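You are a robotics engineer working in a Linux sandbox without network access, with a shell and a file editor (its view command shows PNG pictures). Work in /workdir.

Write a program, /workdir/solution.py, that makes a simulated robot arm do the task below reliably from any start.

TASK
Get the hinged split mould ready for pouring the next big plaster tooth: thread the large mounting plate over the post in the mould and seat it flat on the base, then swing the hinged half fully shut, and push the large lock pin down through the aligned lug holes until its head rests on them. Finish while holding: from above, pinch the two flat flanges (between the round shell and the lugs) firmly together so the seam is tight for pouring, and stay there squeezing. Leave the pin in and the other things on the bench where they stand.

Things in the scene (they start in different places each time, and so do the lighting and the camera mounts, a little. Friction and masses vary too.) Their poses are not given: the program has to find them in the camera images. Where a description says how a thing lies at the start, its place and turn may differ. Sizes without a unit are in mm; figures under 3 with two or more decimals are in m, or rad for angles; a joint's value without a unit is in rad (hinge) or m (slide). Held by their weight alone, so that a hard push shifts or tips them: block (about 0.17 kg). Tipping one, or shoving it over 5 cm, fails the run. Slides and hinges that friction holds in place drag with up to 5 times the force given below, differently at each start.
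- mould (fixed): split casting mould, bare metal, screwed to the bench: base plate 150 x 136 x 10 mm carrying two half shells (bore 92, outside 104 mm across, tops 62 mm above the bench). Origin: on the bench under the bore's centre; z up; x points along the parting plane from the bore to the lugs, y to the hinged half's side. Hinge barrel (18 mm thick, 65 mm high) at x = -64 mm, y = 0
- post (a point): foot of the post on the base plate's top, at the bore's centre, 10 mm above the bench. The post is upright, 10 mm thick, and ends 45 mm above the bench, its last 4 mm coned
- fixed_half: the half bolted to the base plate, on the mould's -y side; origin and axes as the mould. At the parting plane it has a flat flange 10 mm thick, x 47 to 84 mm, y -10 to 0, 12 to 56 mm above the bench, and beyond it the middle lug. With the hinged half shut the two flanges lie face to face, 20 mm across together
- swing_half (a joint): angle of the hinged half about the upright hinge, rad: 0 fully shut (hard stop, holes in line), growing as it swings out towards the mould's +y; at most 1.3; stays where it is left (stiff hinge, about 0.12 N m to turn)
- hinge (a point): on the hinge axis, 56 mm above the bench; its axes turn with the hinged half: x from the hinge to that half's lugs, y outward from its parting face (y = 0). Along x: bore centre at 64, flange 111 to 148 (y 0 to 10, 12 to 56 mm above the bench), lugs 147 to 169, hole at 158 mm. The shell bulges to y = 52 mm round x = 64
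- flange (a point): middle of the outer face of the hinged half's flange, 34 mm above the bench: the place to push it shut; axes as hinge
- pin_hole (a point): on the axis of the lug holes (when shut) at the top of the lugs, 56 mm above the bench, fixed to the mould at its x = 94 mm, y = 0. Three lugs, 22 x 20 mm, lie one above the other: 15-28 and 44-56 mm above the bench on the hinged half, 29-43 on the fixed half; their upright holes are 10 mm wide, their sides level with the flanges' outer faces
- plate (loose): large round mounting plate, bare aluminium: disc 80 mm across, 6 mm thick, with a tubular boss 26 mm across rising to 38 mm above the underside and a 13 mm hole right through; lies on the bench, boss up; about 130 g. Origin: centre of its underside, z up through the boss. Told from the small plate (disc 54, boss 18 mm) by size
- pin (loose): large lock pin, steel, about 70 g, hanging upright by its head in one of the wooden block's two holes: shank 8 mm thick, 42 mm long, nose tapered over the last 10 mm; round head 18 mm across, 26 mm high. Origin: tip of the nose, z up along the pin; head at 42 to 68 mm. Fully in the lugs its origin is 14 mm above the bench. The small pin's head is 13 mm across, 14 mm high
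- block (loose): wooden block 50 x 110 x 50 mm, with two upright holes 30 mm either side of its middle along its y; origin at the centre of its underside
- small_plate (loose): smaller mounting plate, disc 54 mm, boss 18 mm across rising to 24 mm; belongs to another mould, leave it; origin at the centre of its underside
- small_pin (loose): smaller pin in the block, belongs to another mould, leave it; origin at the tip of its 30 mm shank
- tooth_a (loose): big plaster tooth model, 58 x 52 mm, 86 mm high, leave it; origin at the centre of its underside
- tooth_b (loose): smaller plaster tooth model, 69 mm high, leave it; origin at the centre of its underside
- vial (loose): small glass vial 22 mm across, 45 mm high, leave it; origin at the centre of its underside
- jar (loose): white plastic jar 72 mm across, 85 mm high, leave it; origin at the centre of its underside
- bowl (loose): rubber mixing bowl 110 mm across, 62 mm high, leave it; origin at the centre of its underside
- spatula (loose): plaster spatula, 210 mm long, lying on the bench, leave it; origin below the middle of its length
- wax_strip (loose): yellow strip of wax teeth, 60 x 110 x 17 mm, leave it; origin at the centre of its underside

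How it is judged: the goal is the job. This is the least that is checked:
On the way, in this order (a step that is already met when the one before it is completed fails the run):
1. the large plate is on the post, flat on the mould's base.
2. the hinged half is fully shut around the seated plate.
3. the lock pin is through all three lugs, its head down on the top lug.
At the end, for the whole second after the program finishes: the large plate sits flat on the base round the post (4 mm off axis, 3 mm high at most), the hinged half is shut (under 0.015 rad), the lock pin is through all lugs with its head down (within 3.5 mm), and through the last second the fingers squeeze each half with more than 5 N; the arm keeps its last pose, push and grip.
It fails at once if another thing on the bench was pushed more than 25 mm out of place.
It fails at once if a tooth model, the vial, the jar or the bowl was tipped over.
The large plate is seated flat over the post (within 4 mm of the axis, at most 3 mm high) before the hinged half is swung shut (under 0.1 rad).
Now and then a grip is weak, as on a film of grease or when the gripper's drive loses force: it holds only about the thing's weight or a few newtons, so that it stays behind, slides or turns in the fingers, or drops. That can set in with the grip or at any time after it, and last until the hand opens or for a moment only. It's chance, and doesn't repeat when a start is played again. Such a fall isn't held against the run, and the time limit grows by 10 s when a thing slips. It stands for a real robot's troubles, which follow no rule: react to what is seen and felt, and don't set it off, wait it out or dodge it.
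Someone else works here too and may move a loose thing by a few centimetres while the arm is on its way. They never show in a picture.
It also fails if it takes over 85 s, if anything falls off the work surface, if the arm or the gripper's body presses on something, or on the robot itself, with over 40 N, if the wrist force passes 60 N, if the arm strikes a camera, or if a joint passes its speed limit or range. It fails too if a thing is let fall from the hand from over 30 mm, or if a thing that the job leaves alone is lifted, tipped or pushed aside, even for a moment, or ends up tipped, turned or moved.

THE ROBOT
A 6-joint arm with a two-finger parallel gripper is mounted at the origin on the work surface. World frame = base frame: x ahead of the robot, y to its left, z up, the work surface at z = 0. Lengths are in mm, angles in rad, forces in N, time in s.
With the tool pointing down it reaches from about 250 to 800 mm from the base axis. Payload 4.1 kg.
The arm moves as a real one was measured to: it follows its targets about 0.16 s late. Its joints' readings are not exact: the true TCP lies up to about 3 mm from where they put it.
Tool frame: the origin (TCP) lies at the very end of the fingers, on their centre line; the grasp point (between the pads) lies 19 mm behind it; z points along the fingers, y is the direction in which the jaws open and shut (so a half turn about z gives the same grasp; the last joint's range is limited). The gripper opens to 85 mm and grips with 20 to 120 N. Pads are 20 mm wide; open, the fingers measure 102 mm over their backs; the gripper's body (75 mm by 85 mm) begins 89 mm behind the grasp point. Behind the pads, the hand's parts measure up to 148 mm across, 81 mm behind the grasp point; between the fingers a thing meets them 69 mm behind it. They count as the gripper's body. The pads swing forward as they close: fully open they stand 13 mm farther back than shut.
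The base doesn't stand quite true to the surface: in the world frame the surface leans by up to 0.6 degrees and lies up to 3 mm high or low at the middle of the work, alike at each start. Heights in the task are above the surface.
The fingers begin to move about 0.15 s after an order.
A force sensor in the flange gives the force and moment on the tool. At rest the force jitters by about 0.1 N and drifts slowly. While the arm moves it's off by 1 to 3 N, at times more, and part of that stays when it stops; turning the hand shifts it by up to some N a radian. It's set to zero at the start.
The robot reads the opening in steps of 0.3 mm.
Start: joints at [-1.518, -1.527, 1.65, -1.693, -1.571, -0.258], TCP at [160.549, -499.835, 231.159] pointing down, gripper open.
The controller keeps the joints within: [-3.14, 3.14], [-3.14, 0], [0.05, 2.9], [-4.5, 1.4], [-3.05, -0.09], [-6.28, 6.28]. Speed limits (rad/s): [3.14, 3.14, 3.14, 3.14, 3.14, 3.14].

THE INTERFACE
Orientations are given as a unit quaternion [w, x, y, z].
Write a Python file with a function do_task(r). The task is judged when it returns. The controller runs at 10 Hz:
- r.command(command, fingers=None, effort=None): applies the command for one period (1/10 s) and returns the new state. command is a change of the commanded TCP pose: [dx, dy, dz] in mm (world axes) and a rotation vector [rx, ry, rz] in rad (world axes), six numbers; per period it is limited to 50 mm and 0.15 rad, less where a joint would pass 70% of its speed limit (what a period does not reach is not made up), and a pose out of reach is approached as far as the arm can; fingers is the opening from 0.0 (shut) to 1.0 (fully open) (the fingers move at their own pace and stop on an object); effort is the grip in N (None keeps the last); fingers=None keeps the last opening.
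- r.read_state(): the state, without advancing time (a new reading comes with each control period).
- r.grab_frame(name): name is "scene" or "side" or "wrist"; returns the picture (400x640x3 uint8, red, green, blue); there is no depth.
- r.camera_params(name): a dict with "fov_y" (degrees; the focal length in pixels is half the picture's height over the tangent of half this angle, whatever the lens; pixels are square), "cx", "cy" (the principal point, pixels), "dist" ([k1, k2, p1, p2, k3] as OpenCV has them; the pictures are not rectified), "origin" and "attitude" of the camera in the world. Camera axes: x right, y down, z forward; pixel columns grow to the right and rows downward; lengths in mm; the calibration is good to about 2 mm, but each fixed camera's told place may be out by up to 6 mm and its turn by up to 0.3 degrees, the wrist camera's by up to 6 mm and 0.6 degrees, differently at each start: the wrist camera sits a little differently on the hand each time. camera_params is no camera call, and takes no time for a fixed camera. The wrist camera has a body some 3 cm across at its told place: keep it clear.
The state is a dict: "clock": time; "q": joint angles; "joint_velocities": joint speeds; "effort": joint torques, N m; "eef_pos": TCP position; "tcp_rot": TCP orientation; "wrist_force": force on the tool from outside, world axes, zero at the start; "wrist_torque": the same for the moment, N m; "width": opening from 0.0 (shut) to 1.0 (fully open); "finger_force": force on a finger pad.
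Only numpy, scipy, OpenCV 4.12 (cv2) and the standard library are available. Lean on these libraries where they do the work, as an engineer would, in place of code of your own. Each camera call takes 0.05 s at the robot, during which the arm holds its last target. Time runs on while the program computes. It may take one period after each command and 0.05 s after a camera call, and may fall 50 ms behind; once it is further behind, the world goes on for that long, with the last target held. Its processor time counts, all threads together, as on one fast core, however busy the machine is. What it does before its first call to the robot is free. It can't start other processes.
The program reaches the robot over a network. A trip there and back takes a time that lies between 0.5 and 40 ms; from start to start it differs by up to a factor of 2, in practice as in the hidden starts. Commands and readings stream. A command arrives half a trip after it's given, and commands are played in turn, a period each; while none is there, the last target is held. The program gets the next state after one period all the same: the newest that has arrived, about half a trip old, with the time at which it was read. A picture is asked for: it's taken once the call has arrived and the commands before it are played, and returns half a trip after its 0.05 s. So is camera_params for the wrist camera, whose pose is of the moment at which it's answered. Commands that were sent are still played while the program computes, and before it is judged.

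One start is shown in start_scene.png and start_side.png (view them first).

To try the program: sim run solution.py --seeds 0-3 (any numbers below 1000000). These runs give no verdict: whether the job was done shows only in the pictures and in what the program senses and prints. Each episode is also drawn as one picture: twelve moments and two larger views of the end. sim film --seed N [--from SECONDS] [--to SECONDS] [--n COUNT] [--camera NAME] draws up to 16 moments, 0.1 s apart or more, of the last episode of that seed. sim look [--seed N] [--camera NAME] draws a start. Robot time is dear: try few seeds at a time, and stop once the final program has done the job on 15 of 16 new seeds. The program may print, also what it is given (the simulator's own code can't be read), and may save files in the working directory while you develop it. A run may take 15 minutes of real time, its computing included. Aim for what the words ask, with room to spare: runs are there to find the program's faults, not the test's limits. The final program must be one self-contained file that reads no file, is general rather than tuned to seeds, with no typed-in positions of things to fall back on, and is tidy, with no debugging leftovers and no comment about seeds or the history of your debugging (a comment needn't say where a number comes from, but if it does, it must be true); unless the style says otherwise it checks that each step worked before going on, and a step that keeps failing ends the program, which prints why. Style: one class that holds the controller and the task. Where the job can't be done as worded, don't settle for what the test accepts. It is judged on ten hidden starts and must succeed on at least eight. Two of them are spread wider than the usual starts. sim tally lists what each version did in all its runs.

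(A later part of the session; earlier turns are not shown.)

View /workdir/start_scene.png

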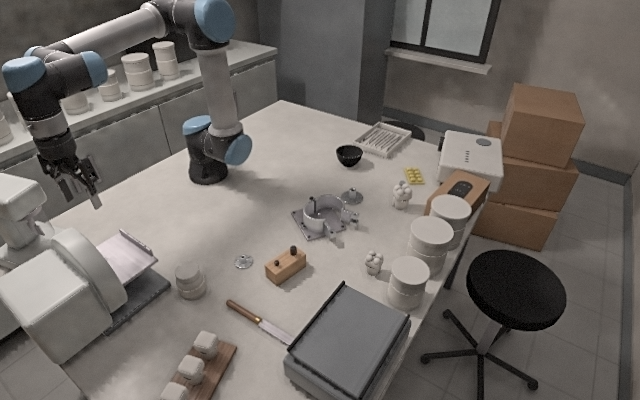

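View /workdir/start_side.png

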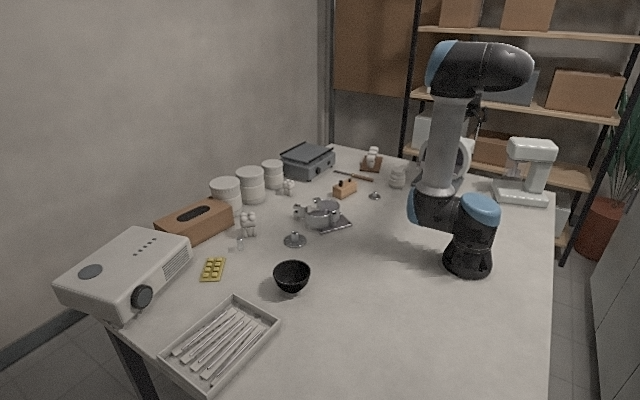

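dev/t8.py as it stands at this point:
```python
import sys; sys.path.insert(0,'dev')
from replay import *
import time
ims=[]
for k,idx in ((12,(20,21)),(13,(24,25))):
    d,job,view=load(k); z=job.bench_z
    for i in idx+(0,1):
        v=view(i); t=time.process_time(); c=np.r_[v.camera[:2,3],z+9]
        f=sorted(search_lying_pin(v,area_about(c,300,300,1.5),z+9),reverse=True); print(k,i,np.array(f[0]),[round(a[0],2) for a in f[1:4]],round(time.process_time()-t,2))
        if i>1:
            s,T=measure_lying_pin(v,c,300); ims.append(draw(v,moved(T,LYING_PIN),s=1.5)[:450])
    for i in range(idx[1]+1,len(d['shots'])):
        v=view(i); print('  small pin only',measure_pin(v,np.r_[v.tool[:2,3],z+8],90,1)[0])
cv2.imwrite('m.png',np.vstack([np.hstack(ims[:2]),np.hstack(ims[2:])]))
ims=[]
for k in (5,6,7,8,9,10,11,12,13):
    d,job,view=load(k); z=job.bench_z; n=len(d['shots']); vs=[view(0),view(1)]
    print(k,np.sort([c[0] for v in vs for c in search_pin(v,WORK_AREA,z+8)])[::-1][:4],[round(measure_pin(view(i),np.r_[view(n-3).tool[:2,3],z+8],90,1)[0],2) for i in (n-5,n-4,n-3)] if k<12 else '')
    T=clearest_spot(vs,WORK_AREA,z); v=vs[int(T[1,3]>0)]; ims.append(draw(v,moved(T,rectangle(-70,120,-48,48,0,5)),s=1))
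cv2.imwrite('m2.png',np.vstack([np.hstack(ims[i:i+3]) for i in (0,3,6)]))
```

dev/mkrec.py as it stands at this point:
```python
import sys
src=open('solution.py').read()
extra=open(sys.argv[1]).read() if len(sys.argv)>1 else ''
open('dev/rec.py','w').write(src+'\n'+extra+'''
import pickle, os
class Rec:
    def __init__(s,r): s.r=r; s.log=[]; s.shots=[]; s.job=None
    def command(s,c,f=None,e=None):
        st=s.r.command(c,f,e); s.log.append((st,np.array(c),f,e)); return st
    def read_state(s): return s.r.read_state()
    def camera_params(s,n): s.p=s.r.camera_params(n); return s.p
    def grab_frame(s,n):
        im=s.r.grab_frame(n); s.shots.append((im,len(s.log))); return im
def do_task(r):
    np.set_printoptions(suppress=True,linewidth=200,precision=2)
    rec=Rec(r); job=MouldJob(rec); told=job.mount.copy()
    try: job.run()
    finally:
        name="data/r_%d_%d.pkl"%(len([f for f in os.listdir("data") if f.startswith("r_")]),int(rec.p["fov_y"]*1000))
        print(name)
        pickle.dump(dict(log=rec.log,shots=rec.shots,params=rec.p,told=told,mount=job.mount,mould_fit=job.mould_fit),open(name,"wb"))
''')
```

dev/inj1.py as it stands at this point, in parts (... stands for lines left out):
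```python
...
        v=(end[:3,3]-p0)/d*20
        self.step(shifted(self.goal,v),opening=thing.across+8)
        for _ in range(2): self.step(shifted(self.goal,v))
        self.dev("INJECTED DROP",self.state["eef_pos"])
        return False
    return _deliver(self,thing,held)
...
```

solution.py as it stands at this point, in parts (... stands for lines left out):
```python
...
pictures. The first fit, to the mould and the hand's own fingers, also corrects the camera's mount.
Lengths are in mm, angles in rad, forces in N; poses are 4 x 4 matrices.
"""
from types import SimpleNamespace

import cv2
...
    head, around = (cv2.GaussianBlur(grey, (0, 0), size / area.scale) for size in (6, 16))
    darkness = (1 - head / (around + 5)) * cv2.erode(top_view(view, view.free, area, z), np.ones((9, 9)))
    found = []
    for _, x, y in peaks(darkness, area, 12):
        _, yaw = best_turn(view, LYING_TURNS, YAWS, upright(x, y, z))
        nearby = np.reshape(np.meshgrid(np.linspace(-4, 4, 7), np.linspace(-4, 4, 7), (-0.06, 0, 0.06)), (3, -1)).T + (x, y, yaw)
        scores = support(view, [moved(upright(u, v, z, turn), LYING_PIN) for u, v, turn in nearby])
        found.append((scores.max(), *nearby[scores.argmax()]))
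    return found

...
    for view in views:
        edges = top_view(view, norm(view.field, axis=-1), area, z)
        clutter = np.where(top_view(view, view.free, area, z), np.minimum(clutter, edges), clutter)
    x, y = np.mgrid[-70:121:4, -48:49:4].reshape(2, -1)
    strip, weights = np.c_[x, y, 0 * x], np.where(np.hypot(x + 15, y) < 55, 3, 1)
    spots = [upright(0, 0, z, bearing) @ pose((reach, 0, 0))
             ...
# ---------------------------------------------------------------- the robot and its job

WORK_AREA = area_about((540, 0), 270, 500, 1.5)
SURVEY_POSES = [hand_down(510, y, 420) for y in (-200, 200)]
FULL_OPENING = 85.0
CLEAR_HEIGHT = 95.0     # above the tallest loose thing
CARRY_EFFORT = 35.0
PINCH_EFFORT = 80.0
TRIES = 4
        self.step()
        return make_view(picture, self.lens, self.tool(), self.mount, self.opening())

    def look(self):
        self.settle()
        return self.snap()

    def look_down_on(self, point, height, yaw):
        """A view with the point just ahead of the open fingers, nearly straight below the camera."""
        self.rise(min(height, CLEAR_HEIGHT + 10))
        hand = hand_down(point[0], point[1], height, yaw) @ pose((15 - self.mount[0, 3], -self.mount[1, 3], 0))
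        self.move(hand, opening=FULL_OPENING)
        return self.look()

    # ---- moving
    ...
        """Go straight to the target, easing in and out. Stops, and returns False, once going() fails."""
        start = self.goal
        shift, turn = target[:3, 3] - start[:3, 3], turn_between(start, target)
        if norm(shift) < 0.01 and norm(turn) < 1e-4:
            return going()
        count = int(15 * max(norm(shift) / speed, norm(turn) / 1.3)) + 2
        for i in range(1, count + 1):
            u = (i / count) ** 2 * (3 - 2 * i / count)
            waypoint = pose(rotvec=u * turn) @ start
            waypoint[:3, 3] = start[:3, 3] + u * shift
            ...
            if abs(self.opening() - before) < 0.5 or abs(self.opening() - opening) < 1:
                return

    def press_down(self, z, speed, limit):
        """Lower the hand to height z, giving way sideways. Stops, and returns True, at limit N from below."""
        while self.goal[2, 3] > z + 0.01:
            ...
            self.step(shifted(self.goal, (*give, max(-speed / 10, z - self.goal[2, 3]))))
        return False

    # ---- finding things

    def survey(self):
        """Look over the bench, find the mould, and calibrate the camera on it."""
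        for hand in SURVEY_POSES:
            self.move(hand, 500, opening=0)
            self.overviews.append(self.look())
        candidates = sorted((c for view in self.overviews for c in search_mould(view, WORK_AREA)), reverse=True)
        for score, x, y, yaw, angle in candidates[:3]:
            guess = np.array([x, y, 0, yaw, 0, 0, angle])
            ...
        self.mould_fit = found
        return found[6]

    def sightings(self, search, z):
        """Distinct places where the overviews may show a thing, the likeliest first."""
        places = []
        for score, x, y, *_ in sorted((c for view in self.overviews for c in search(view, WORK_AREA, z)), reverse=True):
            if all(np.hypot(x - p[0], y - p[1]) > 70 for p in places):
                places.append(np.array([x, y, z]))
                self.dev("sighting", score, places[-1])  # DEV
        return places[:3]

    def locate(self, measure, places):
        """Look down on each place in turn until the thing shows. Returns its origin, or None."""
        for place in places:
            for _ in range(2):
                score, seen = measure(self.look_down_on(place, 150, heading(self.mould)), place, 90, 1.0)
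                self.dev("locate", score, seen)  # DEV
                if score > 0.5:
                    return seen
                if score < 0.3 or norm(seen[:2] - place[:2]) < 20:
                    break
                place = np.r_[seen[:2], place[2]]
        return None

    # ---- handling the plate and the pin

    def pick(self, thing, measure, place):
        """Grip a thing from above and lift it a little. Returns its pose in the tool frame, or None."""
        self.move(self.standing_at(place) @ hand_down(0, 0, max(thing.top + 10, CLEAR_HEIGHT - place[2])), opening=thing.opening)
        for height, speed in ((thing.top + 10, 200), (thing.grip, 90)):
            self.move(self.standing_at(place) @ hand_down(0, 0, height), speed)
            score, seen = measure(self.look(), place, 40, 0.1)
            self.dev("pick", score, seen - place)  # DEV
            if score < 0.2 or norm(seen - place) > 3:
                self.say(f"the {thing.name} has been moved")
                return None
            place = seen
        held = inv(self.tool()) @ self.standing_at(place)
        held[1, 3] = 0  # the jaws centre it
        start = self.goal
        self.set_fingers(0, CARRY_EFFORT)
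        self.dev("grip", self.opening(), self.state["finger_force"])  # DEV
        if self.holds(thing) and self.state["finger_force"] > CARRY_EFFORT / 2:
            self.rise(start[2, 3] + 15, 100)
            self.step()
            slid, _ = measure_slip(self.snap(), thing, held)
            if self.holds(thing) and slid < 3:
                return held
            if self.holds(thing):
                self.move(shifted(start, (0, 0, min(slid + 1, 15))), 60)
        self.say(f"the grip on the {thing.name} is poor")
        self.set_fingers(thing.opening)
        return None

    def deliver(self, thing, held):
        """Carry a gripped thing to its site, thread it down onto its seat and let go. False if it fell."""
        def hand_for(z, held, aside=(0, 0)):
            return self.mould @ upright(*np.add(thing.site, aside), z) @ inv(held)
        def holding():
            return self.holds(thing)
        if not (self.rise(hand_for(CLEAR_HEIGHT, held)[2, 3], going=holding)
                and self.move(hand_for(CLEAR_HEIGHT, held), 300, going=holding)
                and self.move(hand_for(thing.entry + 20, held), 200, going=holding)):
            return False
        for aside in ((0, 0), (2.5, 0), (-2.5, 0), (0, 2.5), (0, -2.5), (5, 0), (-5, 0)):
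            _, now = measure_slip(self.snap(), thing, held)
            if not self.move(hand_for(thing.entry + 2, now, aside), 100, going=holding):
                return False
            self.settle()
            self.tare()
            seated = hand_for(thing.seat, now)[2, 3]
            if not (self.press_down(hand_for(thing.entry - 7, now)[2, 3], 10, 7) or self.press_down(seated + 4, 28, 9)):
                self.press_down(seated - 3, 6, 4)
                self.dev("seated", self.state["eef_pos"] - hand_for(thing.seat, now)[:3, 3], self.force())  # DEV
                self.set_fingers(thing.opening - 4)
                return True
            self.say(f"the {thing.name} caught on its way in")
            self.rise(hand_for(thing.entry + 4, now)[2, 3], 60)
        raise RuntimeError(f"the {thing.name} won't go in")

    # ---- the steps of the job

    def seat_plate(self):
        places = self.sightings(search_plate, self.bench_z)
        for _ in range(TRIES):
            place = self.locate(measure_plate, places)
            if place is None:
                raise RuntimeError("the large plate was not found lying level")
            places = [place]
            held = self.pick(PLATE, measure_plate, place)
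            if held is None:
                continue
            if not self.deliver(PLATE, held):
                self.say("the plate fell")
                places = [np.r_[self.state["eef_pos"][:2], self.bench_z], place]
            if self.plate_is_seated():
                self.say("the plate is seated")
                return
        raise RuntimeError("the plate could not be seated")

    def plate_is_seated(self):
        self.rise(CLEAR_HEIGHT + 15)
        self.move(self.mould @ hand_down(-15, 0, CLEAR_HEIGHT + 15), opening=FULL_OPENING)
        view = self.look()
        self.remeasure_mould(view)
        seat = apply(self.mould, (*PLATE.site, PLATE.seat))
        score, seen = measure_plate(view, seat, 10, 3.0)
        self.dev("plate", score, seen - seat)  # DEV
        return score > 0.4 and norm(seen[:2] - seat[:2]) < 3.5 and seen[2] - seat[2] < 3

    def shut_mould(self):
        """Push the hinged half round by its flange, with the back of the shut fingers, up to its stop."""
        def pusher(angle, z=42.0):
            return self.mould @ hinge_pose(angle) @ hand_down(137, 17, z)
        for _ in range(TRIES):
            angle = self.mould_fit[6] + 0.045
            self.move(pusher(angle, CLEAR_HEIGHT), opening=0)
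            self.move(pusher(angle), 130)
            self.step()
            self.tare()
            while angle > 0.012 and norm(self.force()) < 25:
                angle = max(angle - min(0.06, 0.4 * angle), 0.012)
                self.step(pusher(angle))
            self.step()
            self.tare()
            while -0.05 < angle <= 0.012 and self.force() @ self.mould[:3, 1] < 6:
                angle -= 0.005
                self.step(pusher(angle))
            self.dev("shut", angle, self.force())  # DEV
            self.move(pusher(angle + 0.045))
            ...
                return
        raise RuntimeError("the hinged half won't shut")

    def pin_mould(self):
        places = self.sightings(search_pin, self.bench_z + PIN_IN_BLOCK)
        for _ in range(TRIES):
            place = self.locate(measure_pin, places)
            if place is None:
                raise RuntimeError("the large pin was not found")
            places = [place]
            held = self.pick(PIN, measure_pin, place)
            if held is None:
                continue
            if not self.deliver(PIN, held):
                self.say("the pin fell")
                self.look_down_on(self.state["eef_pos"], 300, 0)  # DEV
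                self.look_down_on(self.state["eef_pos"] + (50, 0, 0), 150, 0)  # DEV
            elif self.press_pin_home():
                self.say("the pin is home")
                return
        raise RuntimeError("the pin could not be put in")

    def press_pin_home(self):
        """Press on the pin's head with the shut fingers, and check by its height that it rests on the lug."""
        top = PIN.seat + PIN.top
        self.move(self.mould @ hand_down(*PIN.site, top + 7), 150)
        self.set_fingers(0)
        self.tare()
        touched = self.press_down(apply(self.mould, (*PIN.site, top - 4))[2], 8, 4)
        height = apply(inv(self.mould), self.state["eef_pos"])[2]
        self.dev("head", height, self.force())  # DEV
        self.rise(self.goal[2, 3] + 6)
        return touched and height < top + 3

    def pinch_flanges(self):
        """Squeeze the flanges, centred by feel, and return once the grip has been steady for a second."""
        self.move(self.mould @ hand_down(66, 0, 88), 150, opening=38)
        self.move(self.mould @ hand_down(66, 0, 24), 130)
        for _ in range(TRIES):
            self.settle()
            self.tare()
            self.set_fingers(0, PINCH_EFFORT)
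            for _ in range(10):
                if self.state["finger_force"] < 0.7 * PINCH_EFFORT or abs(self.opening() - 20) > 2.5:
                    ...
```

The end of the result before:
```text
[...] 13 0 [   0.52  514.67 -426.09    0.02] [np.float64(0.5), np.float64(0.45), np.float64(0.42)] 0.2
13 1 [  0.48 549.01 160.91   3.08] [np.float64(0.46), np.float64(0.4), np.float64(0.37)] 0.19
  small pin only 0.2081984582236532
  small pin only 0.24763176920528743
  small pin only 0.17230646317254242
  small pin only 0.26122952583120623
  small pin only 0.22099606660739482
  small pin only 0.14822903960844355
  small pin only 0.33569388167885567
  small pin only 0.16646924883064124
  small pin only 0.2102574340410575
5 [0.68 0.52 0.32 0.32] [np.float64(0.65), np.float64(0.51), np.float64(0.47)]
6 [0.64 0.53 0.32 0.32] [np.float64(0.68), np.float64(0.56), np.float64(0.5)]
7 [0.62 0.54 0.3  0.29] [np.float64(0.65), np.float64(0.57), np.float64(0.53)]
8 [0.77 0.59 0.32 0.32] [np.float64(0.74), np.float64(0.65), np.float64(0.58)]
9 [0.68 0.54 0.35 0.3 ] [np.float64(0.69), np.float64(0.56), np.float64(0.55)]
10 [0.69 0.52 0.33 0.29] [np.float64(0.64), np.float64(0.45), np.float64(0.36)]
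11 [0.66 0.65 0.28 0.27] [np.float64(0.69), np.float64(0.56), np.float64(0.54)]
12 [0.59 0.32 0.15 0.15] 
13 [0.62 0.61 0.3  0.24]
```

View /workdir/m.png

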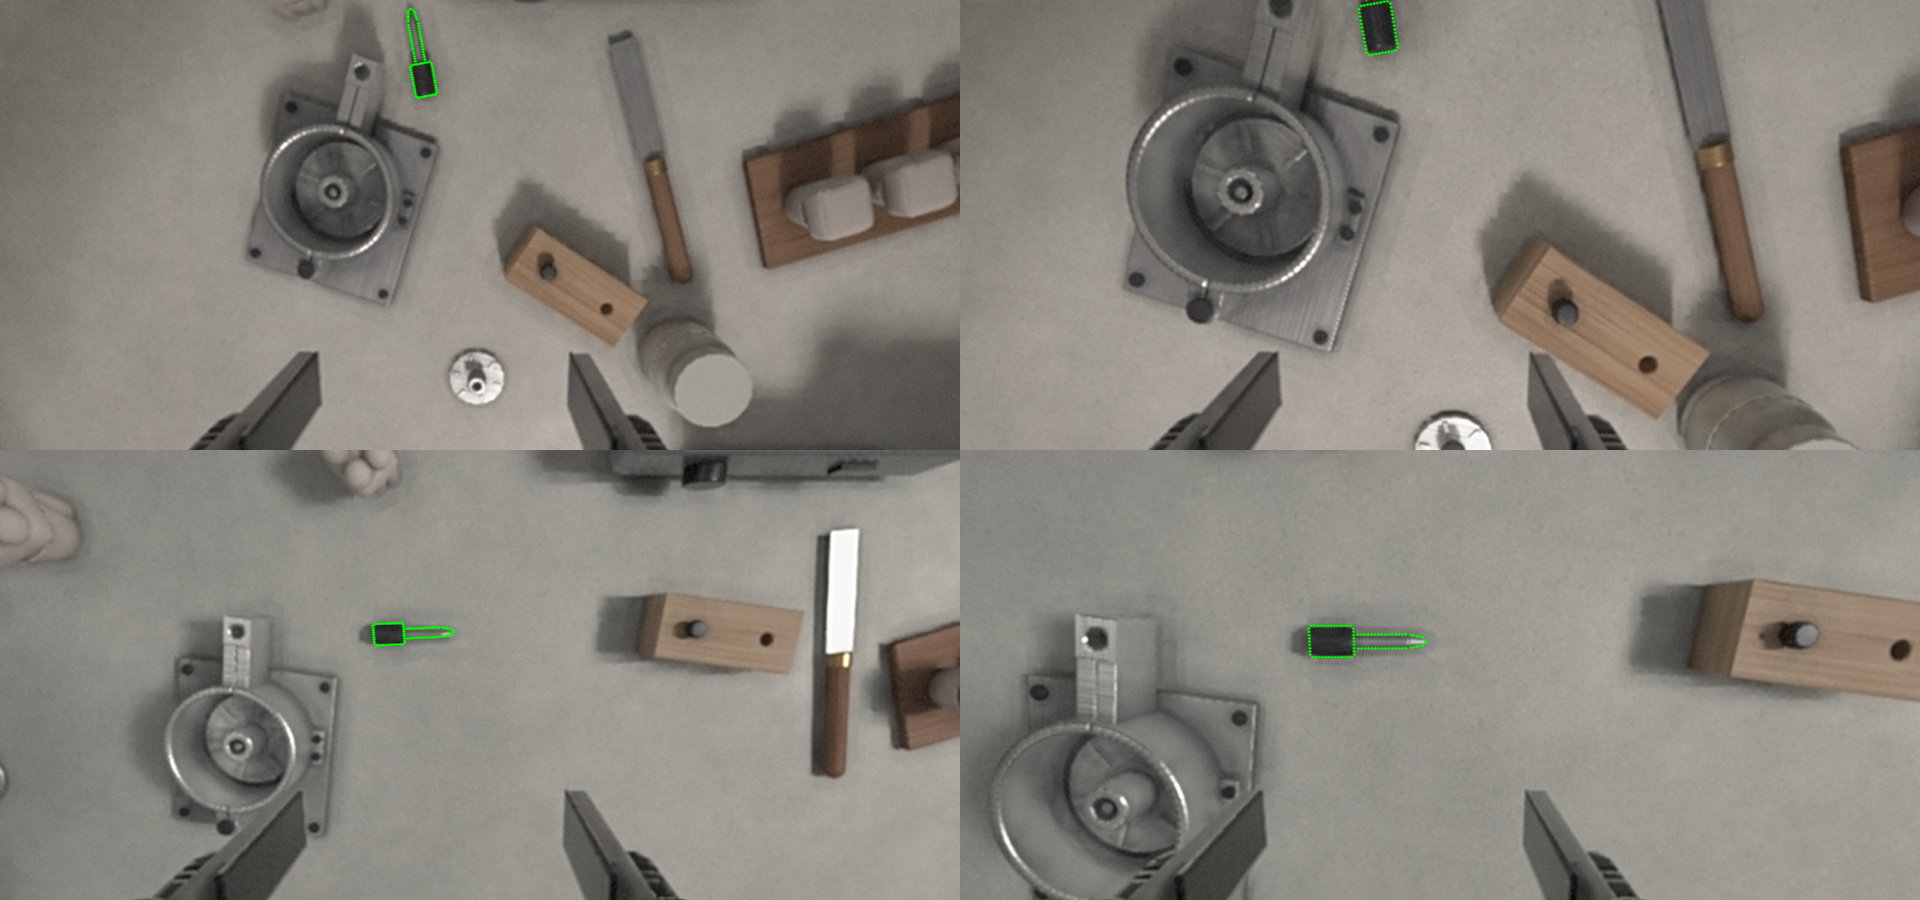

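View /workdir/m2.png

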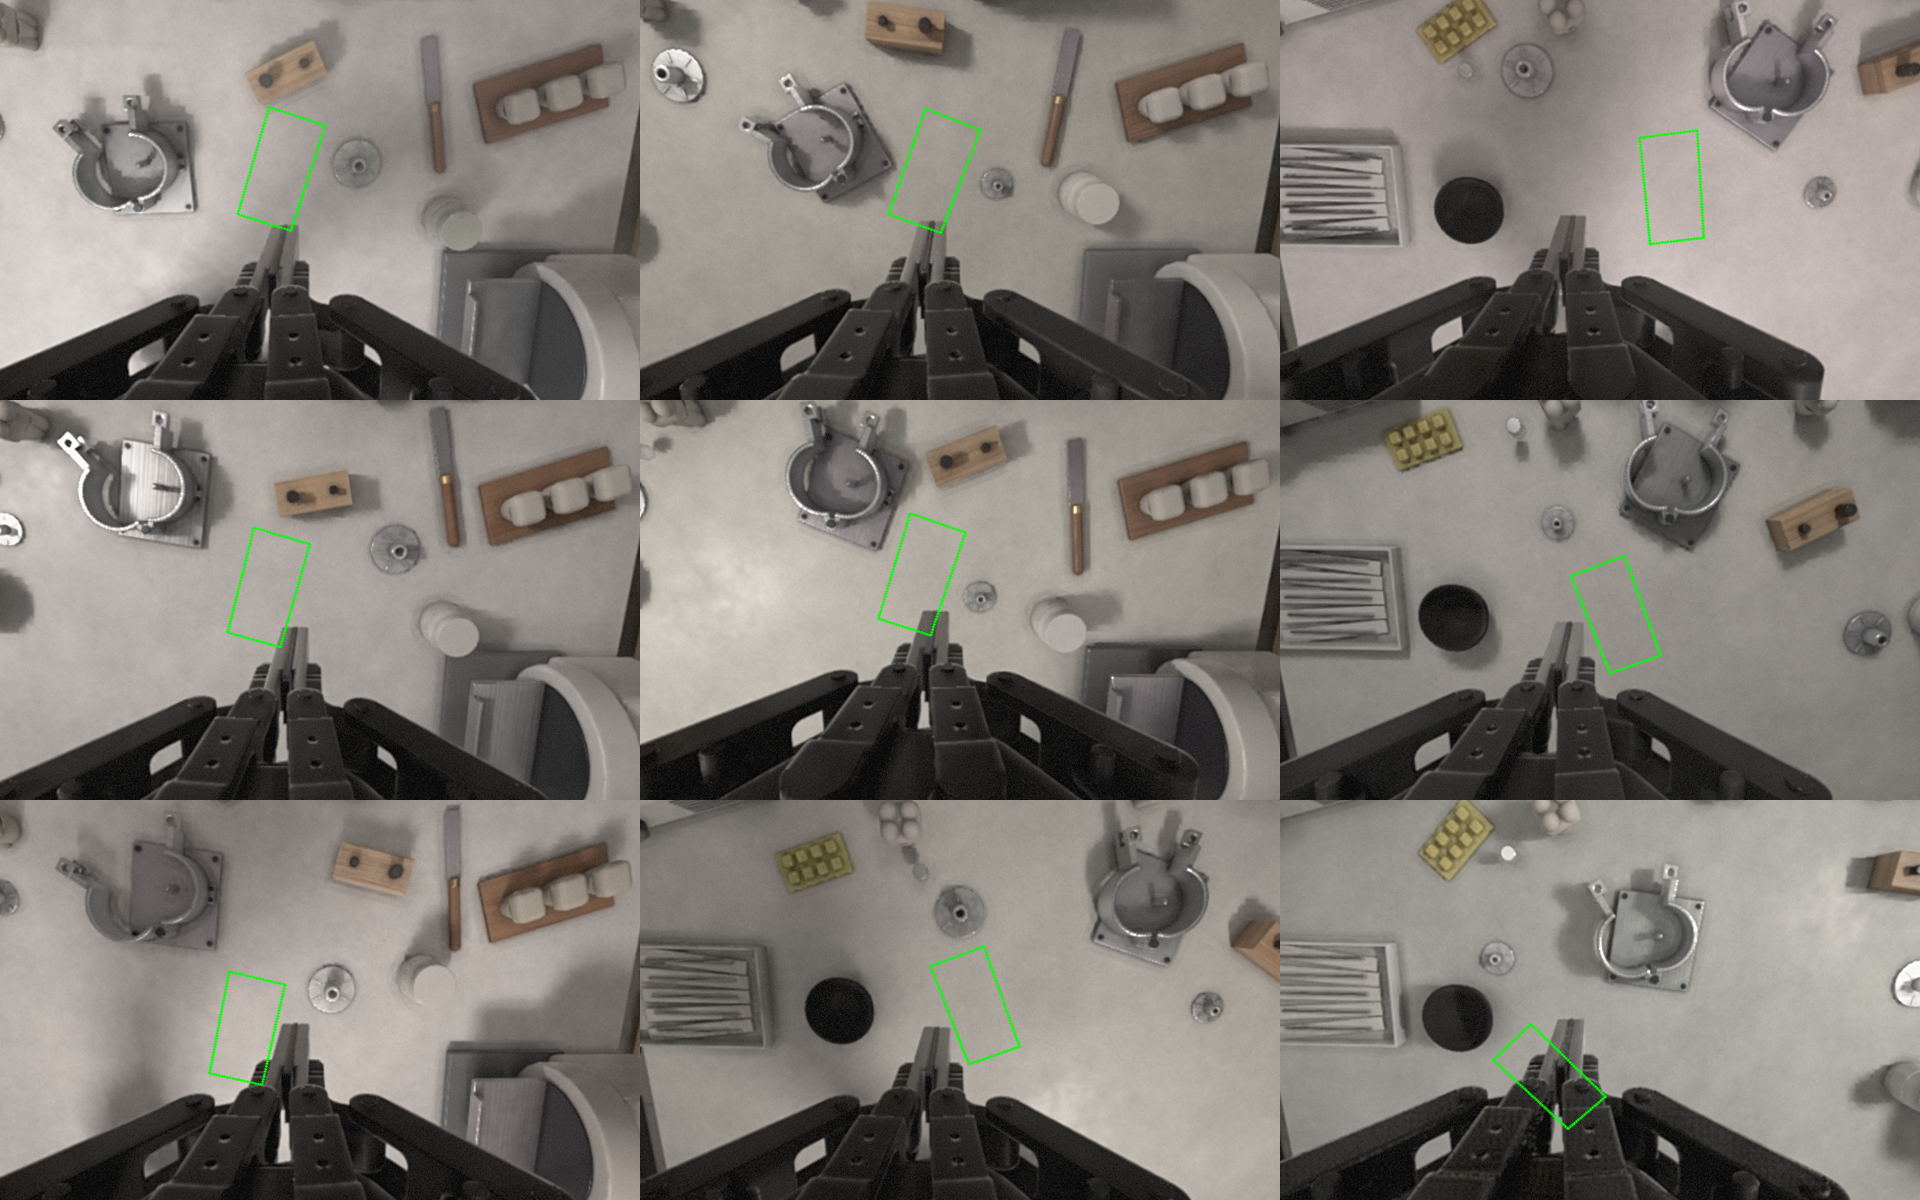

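```bash
cd /workdir; python3 - <<'E'
s=open('solution.py').read()
def rep(a,b):
    global s
    assert s.count(a)==1,(s.count(a),a)
    s=s.replace(a,b)
def between(a,b,new):
    global s
    i=s.index(a);j=s.index(b,i); s=s[:i]+new+s[j:]
rep('for _, x, y in peaks(darkness, area, 12):','for dark, x, y in peaks(darkness, area, 12):')
rep('found.append((scores.max(), *nearby[scores.argmax()]))','found.append((scores.max() * min(1, dark / 0.4), *nearby[scores.argmax()]))')
rep('x, y = np.mgrid[-70:121:4, -48:49:4]','x, y = np.mgrid[-70:121:4, -64:65:4]')
rep('SURVEY_POSES = [hand_down(510, y, 420) for y in (-200, 200)]','''SURVEY_POSES = [hand_down(520, y, 430) for y in (-200, 200)]
SPARE_SURVEY_POSES = [hand_down(x, y, 400) for x, y in ((400, 200), (400, -200), (600, 0))]''')
rep('CARRY_EFFORT = 35.0','CARRY_EFFORT = 28.0')
rep('''    def look(self):
        self.settle()
''','''    def look(self):
        """A view from rest. Should the arm have fallen short of its goal, that is made up first."""
        self.settle()
        if norm(self.tool()[:3, 3] - self.goal[:3, 3]) > 1.5 or norm(turn_between(self.tool(), self.goal)) > 0.01:
            target, self.goal = self.goal, self.tool()
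            self.dev("RESYNC", target[:3, 3] - self.goal[:3, 3])  # DEV
            self.move(target, 150)
            self.settle()
            self.goal = self.tool()
''')
rep('''        if norm(shift) < 0.01 and norm(turn) < 1e-4:
            return going()
        count = int(15 * max(norm(shift) / speed, norm(turn) / 1.3)) + 2''','''        if norm(shift) < 0.01 and norm(turn) < 1e-4:
            return going()
        if abs(self.state["q"][5] - turn[2]) > 5.0:  # go the other way round, to keep the last joint in its range
            turn *= 1 - 2 * np.pi / norm(turn)
        count = int(15 * max(norm(shift) / speed, norm(turn) / 1.35)) + 2''')
between('    def press_down','    # ---- finding things','''    def press_down(self, z, speed, limit, going=lambda: True):
        """Lower the hand to height z, giving way sideways. Stops, and returns True, at limit N from below."""
        while self.goal[2, 3] > z + 0.01 and going():
            force = self.force()
            if force[2] > limit:
                self.step(shifted(self.goal, (0, 0, self.state["eef_pos"][2] - self.goal[2, 3])))
                return True
            give = 0.04 * (force[:2] - np.clip(force[:2], -2.5, 2.5))
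            self.step(shifted(self.goal, (*give, max(-speed / 10, z - self.goal[2, 3]))))
        return False

    def grip(self, thing):
        """Shut the fingers on a thing. True if it is between them and the grip has its force."""
        self.set_fingers(0, CARRY_EFFORT)
        self.dev("grip", self.opening(), self.state["finger_force"])  # DEV
        return self.holds(thing) and self.state["finger_force"] > CARRY_EFFORT / 2

    def over_mould(self, x, y, z):
        """Tool pose in the mould's frame with the jaws across the seam, whichever way round is nearer."""
        return min((self.mould @ hand_down(x, y, z, yaw) for yaw in (0, np.pi)),
                   key=lambda hand: norm(turn_between(self.goal, hand)))

    def is_over_site(self, thing):
        return norm(apply(inv(self.mould), self.state["eef_pos"])[:2] - thing.site) < 20

''')
between('    def sightings','    def locate','''    def sightings(self, search, z):
        """Distinct places where a thing may be, the likeliest first. Takes more overviews if they run out."""
        def places_in(views):
            ranked = sorted((c for view in views for c in search(view, WORK_AREA, z)), reverse=True)
            for score, x, y, *_ in ranked:
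                if 260 < np.hypot(x, y) < 800 and all(np.hypot(x - u, y - v) > 50 for u, v in tried):
                    tried.append((x, y))
                    self.dev("sighting", score, x, y)  # DEV
                    yield np.array([x, y, z])
        tried = []
        yield from islice(places_in(self.overviews), 2)
        self.rise(200)
        yield from islice(places_in([self.overview(hand) for hand in SPARE_SURVEY_POSES]), 2)

    def overview(self, hand):
        self.move(hand, 500, opening=0)
        return self.look()

''')
rep('''        for hand in SURVEY_POSES:
            self.move(hand, 500, opening=0)
            self.overviews.append(self.look())
''','''        self.overviews = [self.overview(hand) for hand in SURVEY_POSES]
''')
rep('from types import','from itertools import islice\nfrom types import')
between('    def pick(','    # ---- the steps','''    def pick(self, thing, measure, place):
        """Grip a standing thing from above and lift it a little. Returns its pose in the tool frame, or None."""
        standing = self.standing_at(place)
        self.move(standing @ hand_down(0, 0, max(thing.top + 10, CLEAR_HEIGHT - place[2])), opening=thing.opening)
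        for height, speed in ((thing.top + 10, 200), (thing.grip, 90)):
            self.move(standing @ hand_down(0, 0, height), speed)
            score, seen = measure(self.look(), place, 30, 0.1)
            self.dev("pick", score, seen - place)  # DEV
            if score < 0.15 or norm(seen - place) > 3:
                self.say(f"the {thing.name} has been moved")
                return None
        start, held = self.goal, inv(self.tool()) @ standing
        if self.grip(thing):
            self.rise(start[2, 3] + 15, 100)
            self.step()
            slid, _ = measure_slip(self.snap(), thing, held)
            if self.holds(thing) and slid < 4:
                return held
            if self.holds(thing):
                self.move(shifted(start, (0, 0, min(slid + 2, 15))), 60)
        self.say(f"the grip on the {thing.name} is poor")
        self.set_fingers(thing.opening)
        return None

    def deliver(self, thing, held):
        """Carry a gripped thing to its site, thread it down onto its seat and let go. False if it fell."""
        def hand_for(z, held, aside=(0, 0)):
            return self.mould @ upright(*np.add(thing.site, aside), z) @ inv(held)
        def holding():
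            return self.holds(thing)
        if not (self.rise(hand_for(CLEAR_HEIGHT, held)[2, 3], going=holding)
                and self.move(hand_for(CLEAR_HEIGHT, held), 300, going=holding)
                and self.move(hand_for(thing.entry + 22, held), 200, going=holding)):
            return False
        for aside in ((0, 0), (3, 0), (-3, 0), (0, 3), (0, -3), (6, 0), (-6, 0)):
            now = held if thing.in_hand is None else measure_slip(self.snap(), thing, held)[1]
            if not self.move(hand_for(thing.entry + 3, now, aside), 100, going=holding):
                return False
            self.settle()
            self.tare()
            entered, seated = (hand_for(z, now)[2, 3] for z in (thing.entry - 6, thing.seat))
            if self.press_down(entered, 11, 7, holding) or self.press_down(seated + 4, 20, 8, holding):
                self.say(f"the {thing.name} caught on its way in")
                self.dev("caught", self.state["eef_pos"] - hand_for(thing.entry, now)[:3, 3], self.force())  # DEV
                self.rise(hand_for(thing.entry + 4, now)[2, 3], 80)
                continue
            self.press_down(seated - 3.5, 7, 4, holding)
            if not holding():
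                return False
            self.dev("seated", self.state["eef_pos"] - hand_for(thing.seat, now)[:3, 3], self.force())  # DEV
            self.set_fingers(thing.opening - 4)
            return True
        raise RuntimeError(f"the {thing.name} won't go in")

    def find_lying_pin(self, near):
        """The pose of the fallen pin's head, x towards its nose, or None."""
        place = np.r_[near[:2], self.bench_z + 9]
        score, head = measure_lying_pin(self.look_down_on(place + (30, 0, 0), 380, 0), place, 300)
        self.dev("lying", score, head[:3, 3], heading(head))  # DEV
        if score < 0.3:
            return None
        score, head = measure_lying_pin(self.look_down_on(head[:3, 3], 130, 0), head[:3, 3], 70)
        self.dev("lying", score, head[:3, 3], heading(head))  # DEV
        return head if score > 0.4 else None

    def pick_lying_pin(self, head):
        """Take the fallen pin to a clear spot and grip it there with the hand leaning 45 degrees over its head.
        A quarter turn then points the nose down. Returns the pin's pose in the tool frame, or None."""
        def holding():
            return self.holds(PIN)
        gap = 1.5  # between the gripping fingers and the bench
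        self.move(head @ hand_down(0, 0, CLEAR_HEIGHT), opening=32)
        self.move(head @ hand_down(0, 0, 60), 200)
        self.settle()
        self.tare()
        self.press_down(head[2, 3] - 15, 16, 4)
        self.dev("bench", self.state["eef_pos"], self.force())  # DEV
        if self.goal[2, 3] > head[2, 3] + 5:
            raise RuntimeError("the fallen pin lies where the fingers can't get round it")
        self.rise(self.goal[2, 3] + gap + 0.5)

        spot = clearest_spot(self.overviews, WORK_AREA, self.bench_z) @ upright(0, 0, 0, np.pi)
        if not (self.grip(PIN) and self.rise(CLEAR_HEIGHT, going=holding)
                and self.move(spot @ hand_down(0, 0, CLEAR_HEIGHT), going=holding)
                and self.move(spot @ hand_down(0, 0, 8), 200, going=holding)):
            return None
        self.settle()
        self.tare()
        self.press_down(spot[2, 3] - 6, 8, 3)
        self.dev("laid", self.state["eef_pos"], spot[:3, 3], self.force())  # DEV
        spot[2, 3] = self.goal[2, 3] - gap
        if not holding():
            return None
        self.set_fingers(30)

        self.move(spot @ pose((3, 0, 9), (0, -np.pi / 4, 0)) @ hand_down(0, 0, 0))
        self.settle()
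        pin = spot @ pose((55, 0, 9), (0, -np.pi / 2, 0)) @ upright(0, 0, 0, np.pi)
        held = inv(self.tool()) @ pin
        return held if self.grip(PIN) else None

''')
between('    def seat_plate','    def plate_is_seated','''    def seat_plate(self):
        places = self.sightings(search_plate, self.bench_z)
        for _ in range(TRIES):
            place = self.locate(measure_plate, places)
            if place is None:
                raise RuntimeError("the large plate was not found lying level")
            places = [place]
            held = self.pick(PLATE, measure_plate, place)
            if held is None:
                continue
            if not self.deliver(PLATE, held):
                self.say("the plate fell")
            places = [np.r_[self.state["eef_pos"][:2], self.bench_z], place]
            if self.is_over_site(PLATE) and self.plate_is_seated():
                self.say("the plate is seated")
                return
        raise RuntimeError("the plate could not be seated")

''')
between('    def pin_mould','    def pinch_flanges','''    def pin_mould(self):
        places, lost_at = self.sightings(search_pin, self.bench_z + PIN_IN_BLOCK), None
        for _ in range(TRIES):
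            head = None if lost_at is None else self.find_lying_pin(lost_at)
            if head is not None:
                thing, held = PIN_ASLANT, self.pick_lying_pin(head)
            else:
                place = self.locate(measure_pin, places)
                if place is None:
                    raise RuntimeError("the large pin was not found")
                places, lost_at = [place], None
                thing, held = PIN, self.pick(PIN, measure_pin, place)
                if held is None:
                    continue
            delivered = held is not None and self.deliver(thing, held)
            if not delivered:
                self.say("the pin fell")
            lost_at = np.array(self.state["eef_pos"])
            if self.is_over_site(PIN) and self.press_pin_home(7 if delivered else 46):
                self.say("the pin is home")
                return
        raise RuntimeError("the pin could not be put in")

    def press_pin_home(self, headroom):
        """Press on the pin's head with the shut fingers, and check by its height that it rests on the lug."""
        top = PIN.seat + PIN.top
        self.move(self.over_mould(*PIN.site, top + headroom), 150)
        self.set_fingers(0)
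        self.tare()
        for speed, limit in ((10, 4), (5, 20)):
            touched = self.press_down(apply(self.mould, (*PIN.site, top - 4))[2], speed, limit)
            down = apply(inv(self.mould), self.state["eef_pos"])[2] < top + 3.5
            self.dev("head", apply(inv(self.mould), self.state["eef_pos"])[2], self.force())  # DEV
            if down:
                break
        self.rise(self.goal[2, 3] + 6)
        return touched and down

''')
rep("self.move(self.mould @ hand_down(66, 0, 88), 150, opening=38)","self.move(self.over_mould(66, 0, 88), 150, opening=38)")
rep("self.move(self.mould @ hand_down(66, 0, 24), 130)","self.move(self.over_mould(66, 0, 24), 130)")
open('solution.py','w').write(s)
E
python3 dev/t8.py | grep -v small | head -8
cat > dev/inj1.py <<'E'
_deliver=MouldJob.deliver
def deliver(self,thing,held):
    if thing is PIN and not hasattr(self,'dropped'):
        self.dropped=True
        end=self.mould@upright(*thing.site,CLEAR_HEIGHT)@inv(held)
        self.rise(end[2,3]); p0=self.goal[:3,3].copy(); d=norm(end[:3,3]-p0)
        frac=0.1+0.6*(self.mould_fit[0]*1.7%1)
        self.move(end,300,going=lambda:norm(self.goal[:3,3]-p0)<frac*d)
        v=(end[:3,3]-p0)/d*15
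        self.step(shifted(self.goal,v),opening=thing.across+8)
        for _ in range(2): self.step(shifted(self.goal,v))
        self.dev("INJECTED DROP",frac,self.state["eef_pos"])
        return False
    return _deliver(self,thing,held)
MouldJob.deliver=deliver
E
python3 dev/mkrec.py dev/inj1.py; time sim run dev/rec.py --seeds 12-14
```

```text
12 20 [   0.63  684.8  -194.42    0.18] [np.float64(0.33), np.float64(0.29), np.float64(0.27)] 0.18
12 21 [   0.44  683.27 -195.13    0.08] [np.float64(0.32), np.float64(0.31), np.float64(0.31)] 0.23
12 0 [   0.34  523.36 -421.31    0.52] [np.float64(0.3), np.float64(0.27), np.float64(0.27)] 0.2
12 1 [  0.21 366.71 367.69   2.  ] [np.float64(0.2), np.float64(0.2), np.float64(0.19)] 0.2
13 24 [  0.61 626.88 -34.97  -1.54] [np.float64(0.45), np.float64(0.37), np.float64(0.34)] 0.18
13 25 [  0.64 625.7  -35.41  -1.54] [np.float64(0.27), np.float64(0.22), np.float64(0.2)] 0.17
13 0 [   0.52  514.67 -426.09    0.02] [np.float64(0.5), np.float64(0.42), np.float64(0.41)] 0.22
13 1 [  0.34 463.85 155.58  -1.82] [np.float64(0.3), np.float64(0.26), np.float64(0.26)] 0.16
seed 12: ran (70.02 s, 0.61 s of it while the program computed)
  peaks (forces smoothed over 0.04 s; joint_speed as a share of its limit): {'wrist_N': 31.38, 'joint_speed': 0.66}
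  printed:
      8.0    calibrated 0.639 [535.42  86.97  -1.64  -0.13   0.01   0.01   0.71] [-0.48  1.09  4.7 ] [-0.01  0.29 -0.14] 0.698
      8.0    sighting 0.767 454.5 -362.0
     10.9    locate 0.813 [ 454.08 -360.41   -2.59]
     12.4    pick 0.486 [-0.24  0.35  0.01]
     13.6    pick 0.42 [-0.4   0.25  0.03]
     14.1    grip 26.022 29.203
          slip plate 0.52 [-0.14 -0.02] 0.41
          slip plate 0.5 [ 0.38 -0.01] 0.38
     22.1    seated [ 0.74 -0.36  0.08] [-2.34  0.82 10.01]
     23.8    mould [-0.38  0.22 -0.19] 0.712 0.655
     23.8    plate 0.817 [ 0.91 -0.99  1.6 ]
     23.8 s  the plate is seated
     28.0    shut -0.018 [ 1.31  9.29 -0.44]
     29.5    mould [-0.07 -0.21  0.28] 0.0 0.589
     29.5 s  the mould is shut
     29.5    sighting 0.638 625.5 -338.0
     32.1    locate 0.693 [ 624.64 -337.94    5.67]
     33.2    pick 0.6 [ 0.63  0.02 -0.01]
     34.4    pick 0.488 [ 0.78 -0.06  0.  ]
     34.9    grip 17.661 30.102
          slip pin 0.85 [0.24 0.  ] 0.88
     37.5    INJECTED DROP 0.373 [ 627.64 -139.5   137.85]
     37.5 s  the pin fell
     39.1    lying 0.587 [625.55 -75.26   7.46] -1.481
     40.8    lying 0.669 [625.43 -75.6    7.46] -1.57
     48.1    bench [625.81 -75.66  -1.76] [-13.18   4.83  30.71]
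     48.7    grip 17.341 29.704
     53.7    laid [ 423.99 -179.4     1.89] [ 423.69 -179.13   -1.54] [-2.38  1.92 12.89]
     55.8    grip 17.127 30.734
     62.8    seated [ 0.89 -0.39  1.85] [-1.58  0.99  7.16]
     65.5    head 83.873 [-3.15 -0.07 14.53]
     65.7 s  the pin is home
     68.7    pinch 20.275 [0.33 1.79 1.53]
     68.7 s  pinching the flanges with 80 N
    data/r_16_57432.pkl
seed 13: ran (68.07 s, 0.68 s of it while the program computed)
  peaks (forces smoothed over 0.04 s; joint_speed as a share of its limit): {'wrist_N': 33.4, 'joint_speed': 0.65}; upsets: ['plate was moved 32 mm at 9.4 s']
  printed:
      8.1    calibrated 0.641 [523.31  17.6   -1.22  -0.36   0.     0.01   0.55] [-2.84 -1.54  3.07] [-0.4  -0.23 -0.21] 0.699
      8.1    sighting 0.91 478.5 412.0
     10.8    locate 0.745 [460.46 383.52  -2.2 ]
     12.3    pick 0.528 [-0.37  0.52  0.  ]
     13.6    pick 0.461 [-0.58  0.69  0.02]
     14.1    grip 26.033 29.349
          slip plate 0.5 [-2.35  0.02] 0.44
          slip plate 0.51 [-3.04  0.02] 0.41
     21.7    seated [ 0.97 -0.18  0.36] [-4.37  0.87 15.31]
     23.5    mould [-0.23  0.1   0.19] 0.547 0.616
     23.5    plate 0.817 [ 0.98 -0.14 -0.85]
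     23.5 s  the plate is seated
     27.2    shut -0.018 [ 4.18  8.24 -1.53]
     28.6    mould [-0.27 -0.09 -0.16] -0.002 0.606
     28.6 s  the mould is shut
     28.6    sighting 0.618 541.5 -324.5
     30.8    locate 0.689 [ 541.94 -323.42    6.44]
     32.0    pick 0.619 [ 0.05  0.01 -0.  ]
     33.2    pick 0.562 [ 0.23  0.   -0.01]
     33.7    grip 17.659 30.07
          slip pin 0.88 [-0.8  0. ] 0.87
     36.2    INJECTED DROP 0.567 [ 591.5  -109.28  138.16]
     36.2 s  the pin fell
     37.9    lying 0.42 [604.64 -37.85   7.82] -1.831
     39.6    lying 0.445 [605.56 -36.71   7.82] -1.738
     47.1    bench [605.97 -36.8   -1.42] [-12.64   3.05  32.53]
     47.7    grip 17.354 29.885
     52.3    laid [ 346.6  -100.02    3.28] [345.98 -99.49  -1.18] [-3.    1.16 20.31]
     54.4    grip 16.8 30.248
     60.9    seated [ 1.16 -0.34  6.83] [-5.55  0.49 13.14]
     63.6    head 83.462 [-2.4   0.46 10.44]
     63.8 s  the pin is home
     66.8    pinch 20.275 [ 0.13 -1.66  0.9 ]
     66.8 s  pinching the flanges with 80 N
    data/r_15_57432.pkl
seed 14: stopped at 49.52 s: the force at the wrist passed 60 N (49.52 s, 0.58 s of it while the program computed)
  peaks (forces smoothed over 0.04 s; joint_speed as a share of its limit): {'wrist_N': 60.14, 'joint_speed': 0.43}
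  printed:
      8.2    calibrated 0.496 [492.74 -24.36  -1.61   0.2    0.     0.02   0.88] [-2.31 -3.25  0.5 ] [-0.28  0.27 -0.04] 0.61
      8.2    sighting 0.756 505.5 -194.0
     10.1    locate 0.644 [ 506.   -194.04   -2.39]
     11.7    pick 0.513 [-0.14  1.31  0.01]
     13.0    pick 0.474 [-0.53  0.46  0.03]
     13.5    grip 25.698 28.76
          slip plate 0.42 [-1.16 -0.01] 0.36
          slip plate 0.49 [-0.78  0.  ] 0.37
     20.0    seated [ 1.02 -0.16  0.12] [-3.    1.09 11.45]
     21.9    mould [0.15 0.15 1.19] 0.889 0.499
     21.9    plate 0.731 [ 0.67 -0.52 -0.23]
     21.9 s  the plate is seated
     26.4    shut -0.013 [-3.69  7.33  3.49]
     27.9    mould [-0.32 -0.08 -0.17] -0.002 0.529
     27.9 s  the mould is shut
     27.9    sighting 0.577 667.5 -198.5
     29.7    locate 0.509 [ 644.84 -144.31    6.74]
     31.0    pick 0.484 [-0.34  0.31 -0.01]
     32.2    pick 0.355 [-0.62  0.36 -0.01]
     32.7    grip 17.656 30.039
          slip pin 0.77 [ 0.63 -0.  ] 0.78
     34.6    INJECTED DROP 0.317 [613.15 -66.94 138.49]
     34.6 s  the pin fell
     36.3    lying 0.432 [574.87 -61.42   8.4 ] -1.308
     38.0    lying 0.46 [575.37 -61.44   8.4 ] -1.301
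     44.4    bench [575.74 -61.47   8.75] [-14.65   5.47  34.97]
     45.0    grip 15.754 27.919
    data/r_14_57432.pkl
seed 12 drawn, picture: /workdir/pics/film_25_12.png
seed 13 drawn, picture: /workdir/pics/film_25_13.png
seed 14 drawn, picture: /workdir/pics/film_25_14.png
3 run

real	3m28.096s
user	0m0.052s
sys	0m0.021s
```

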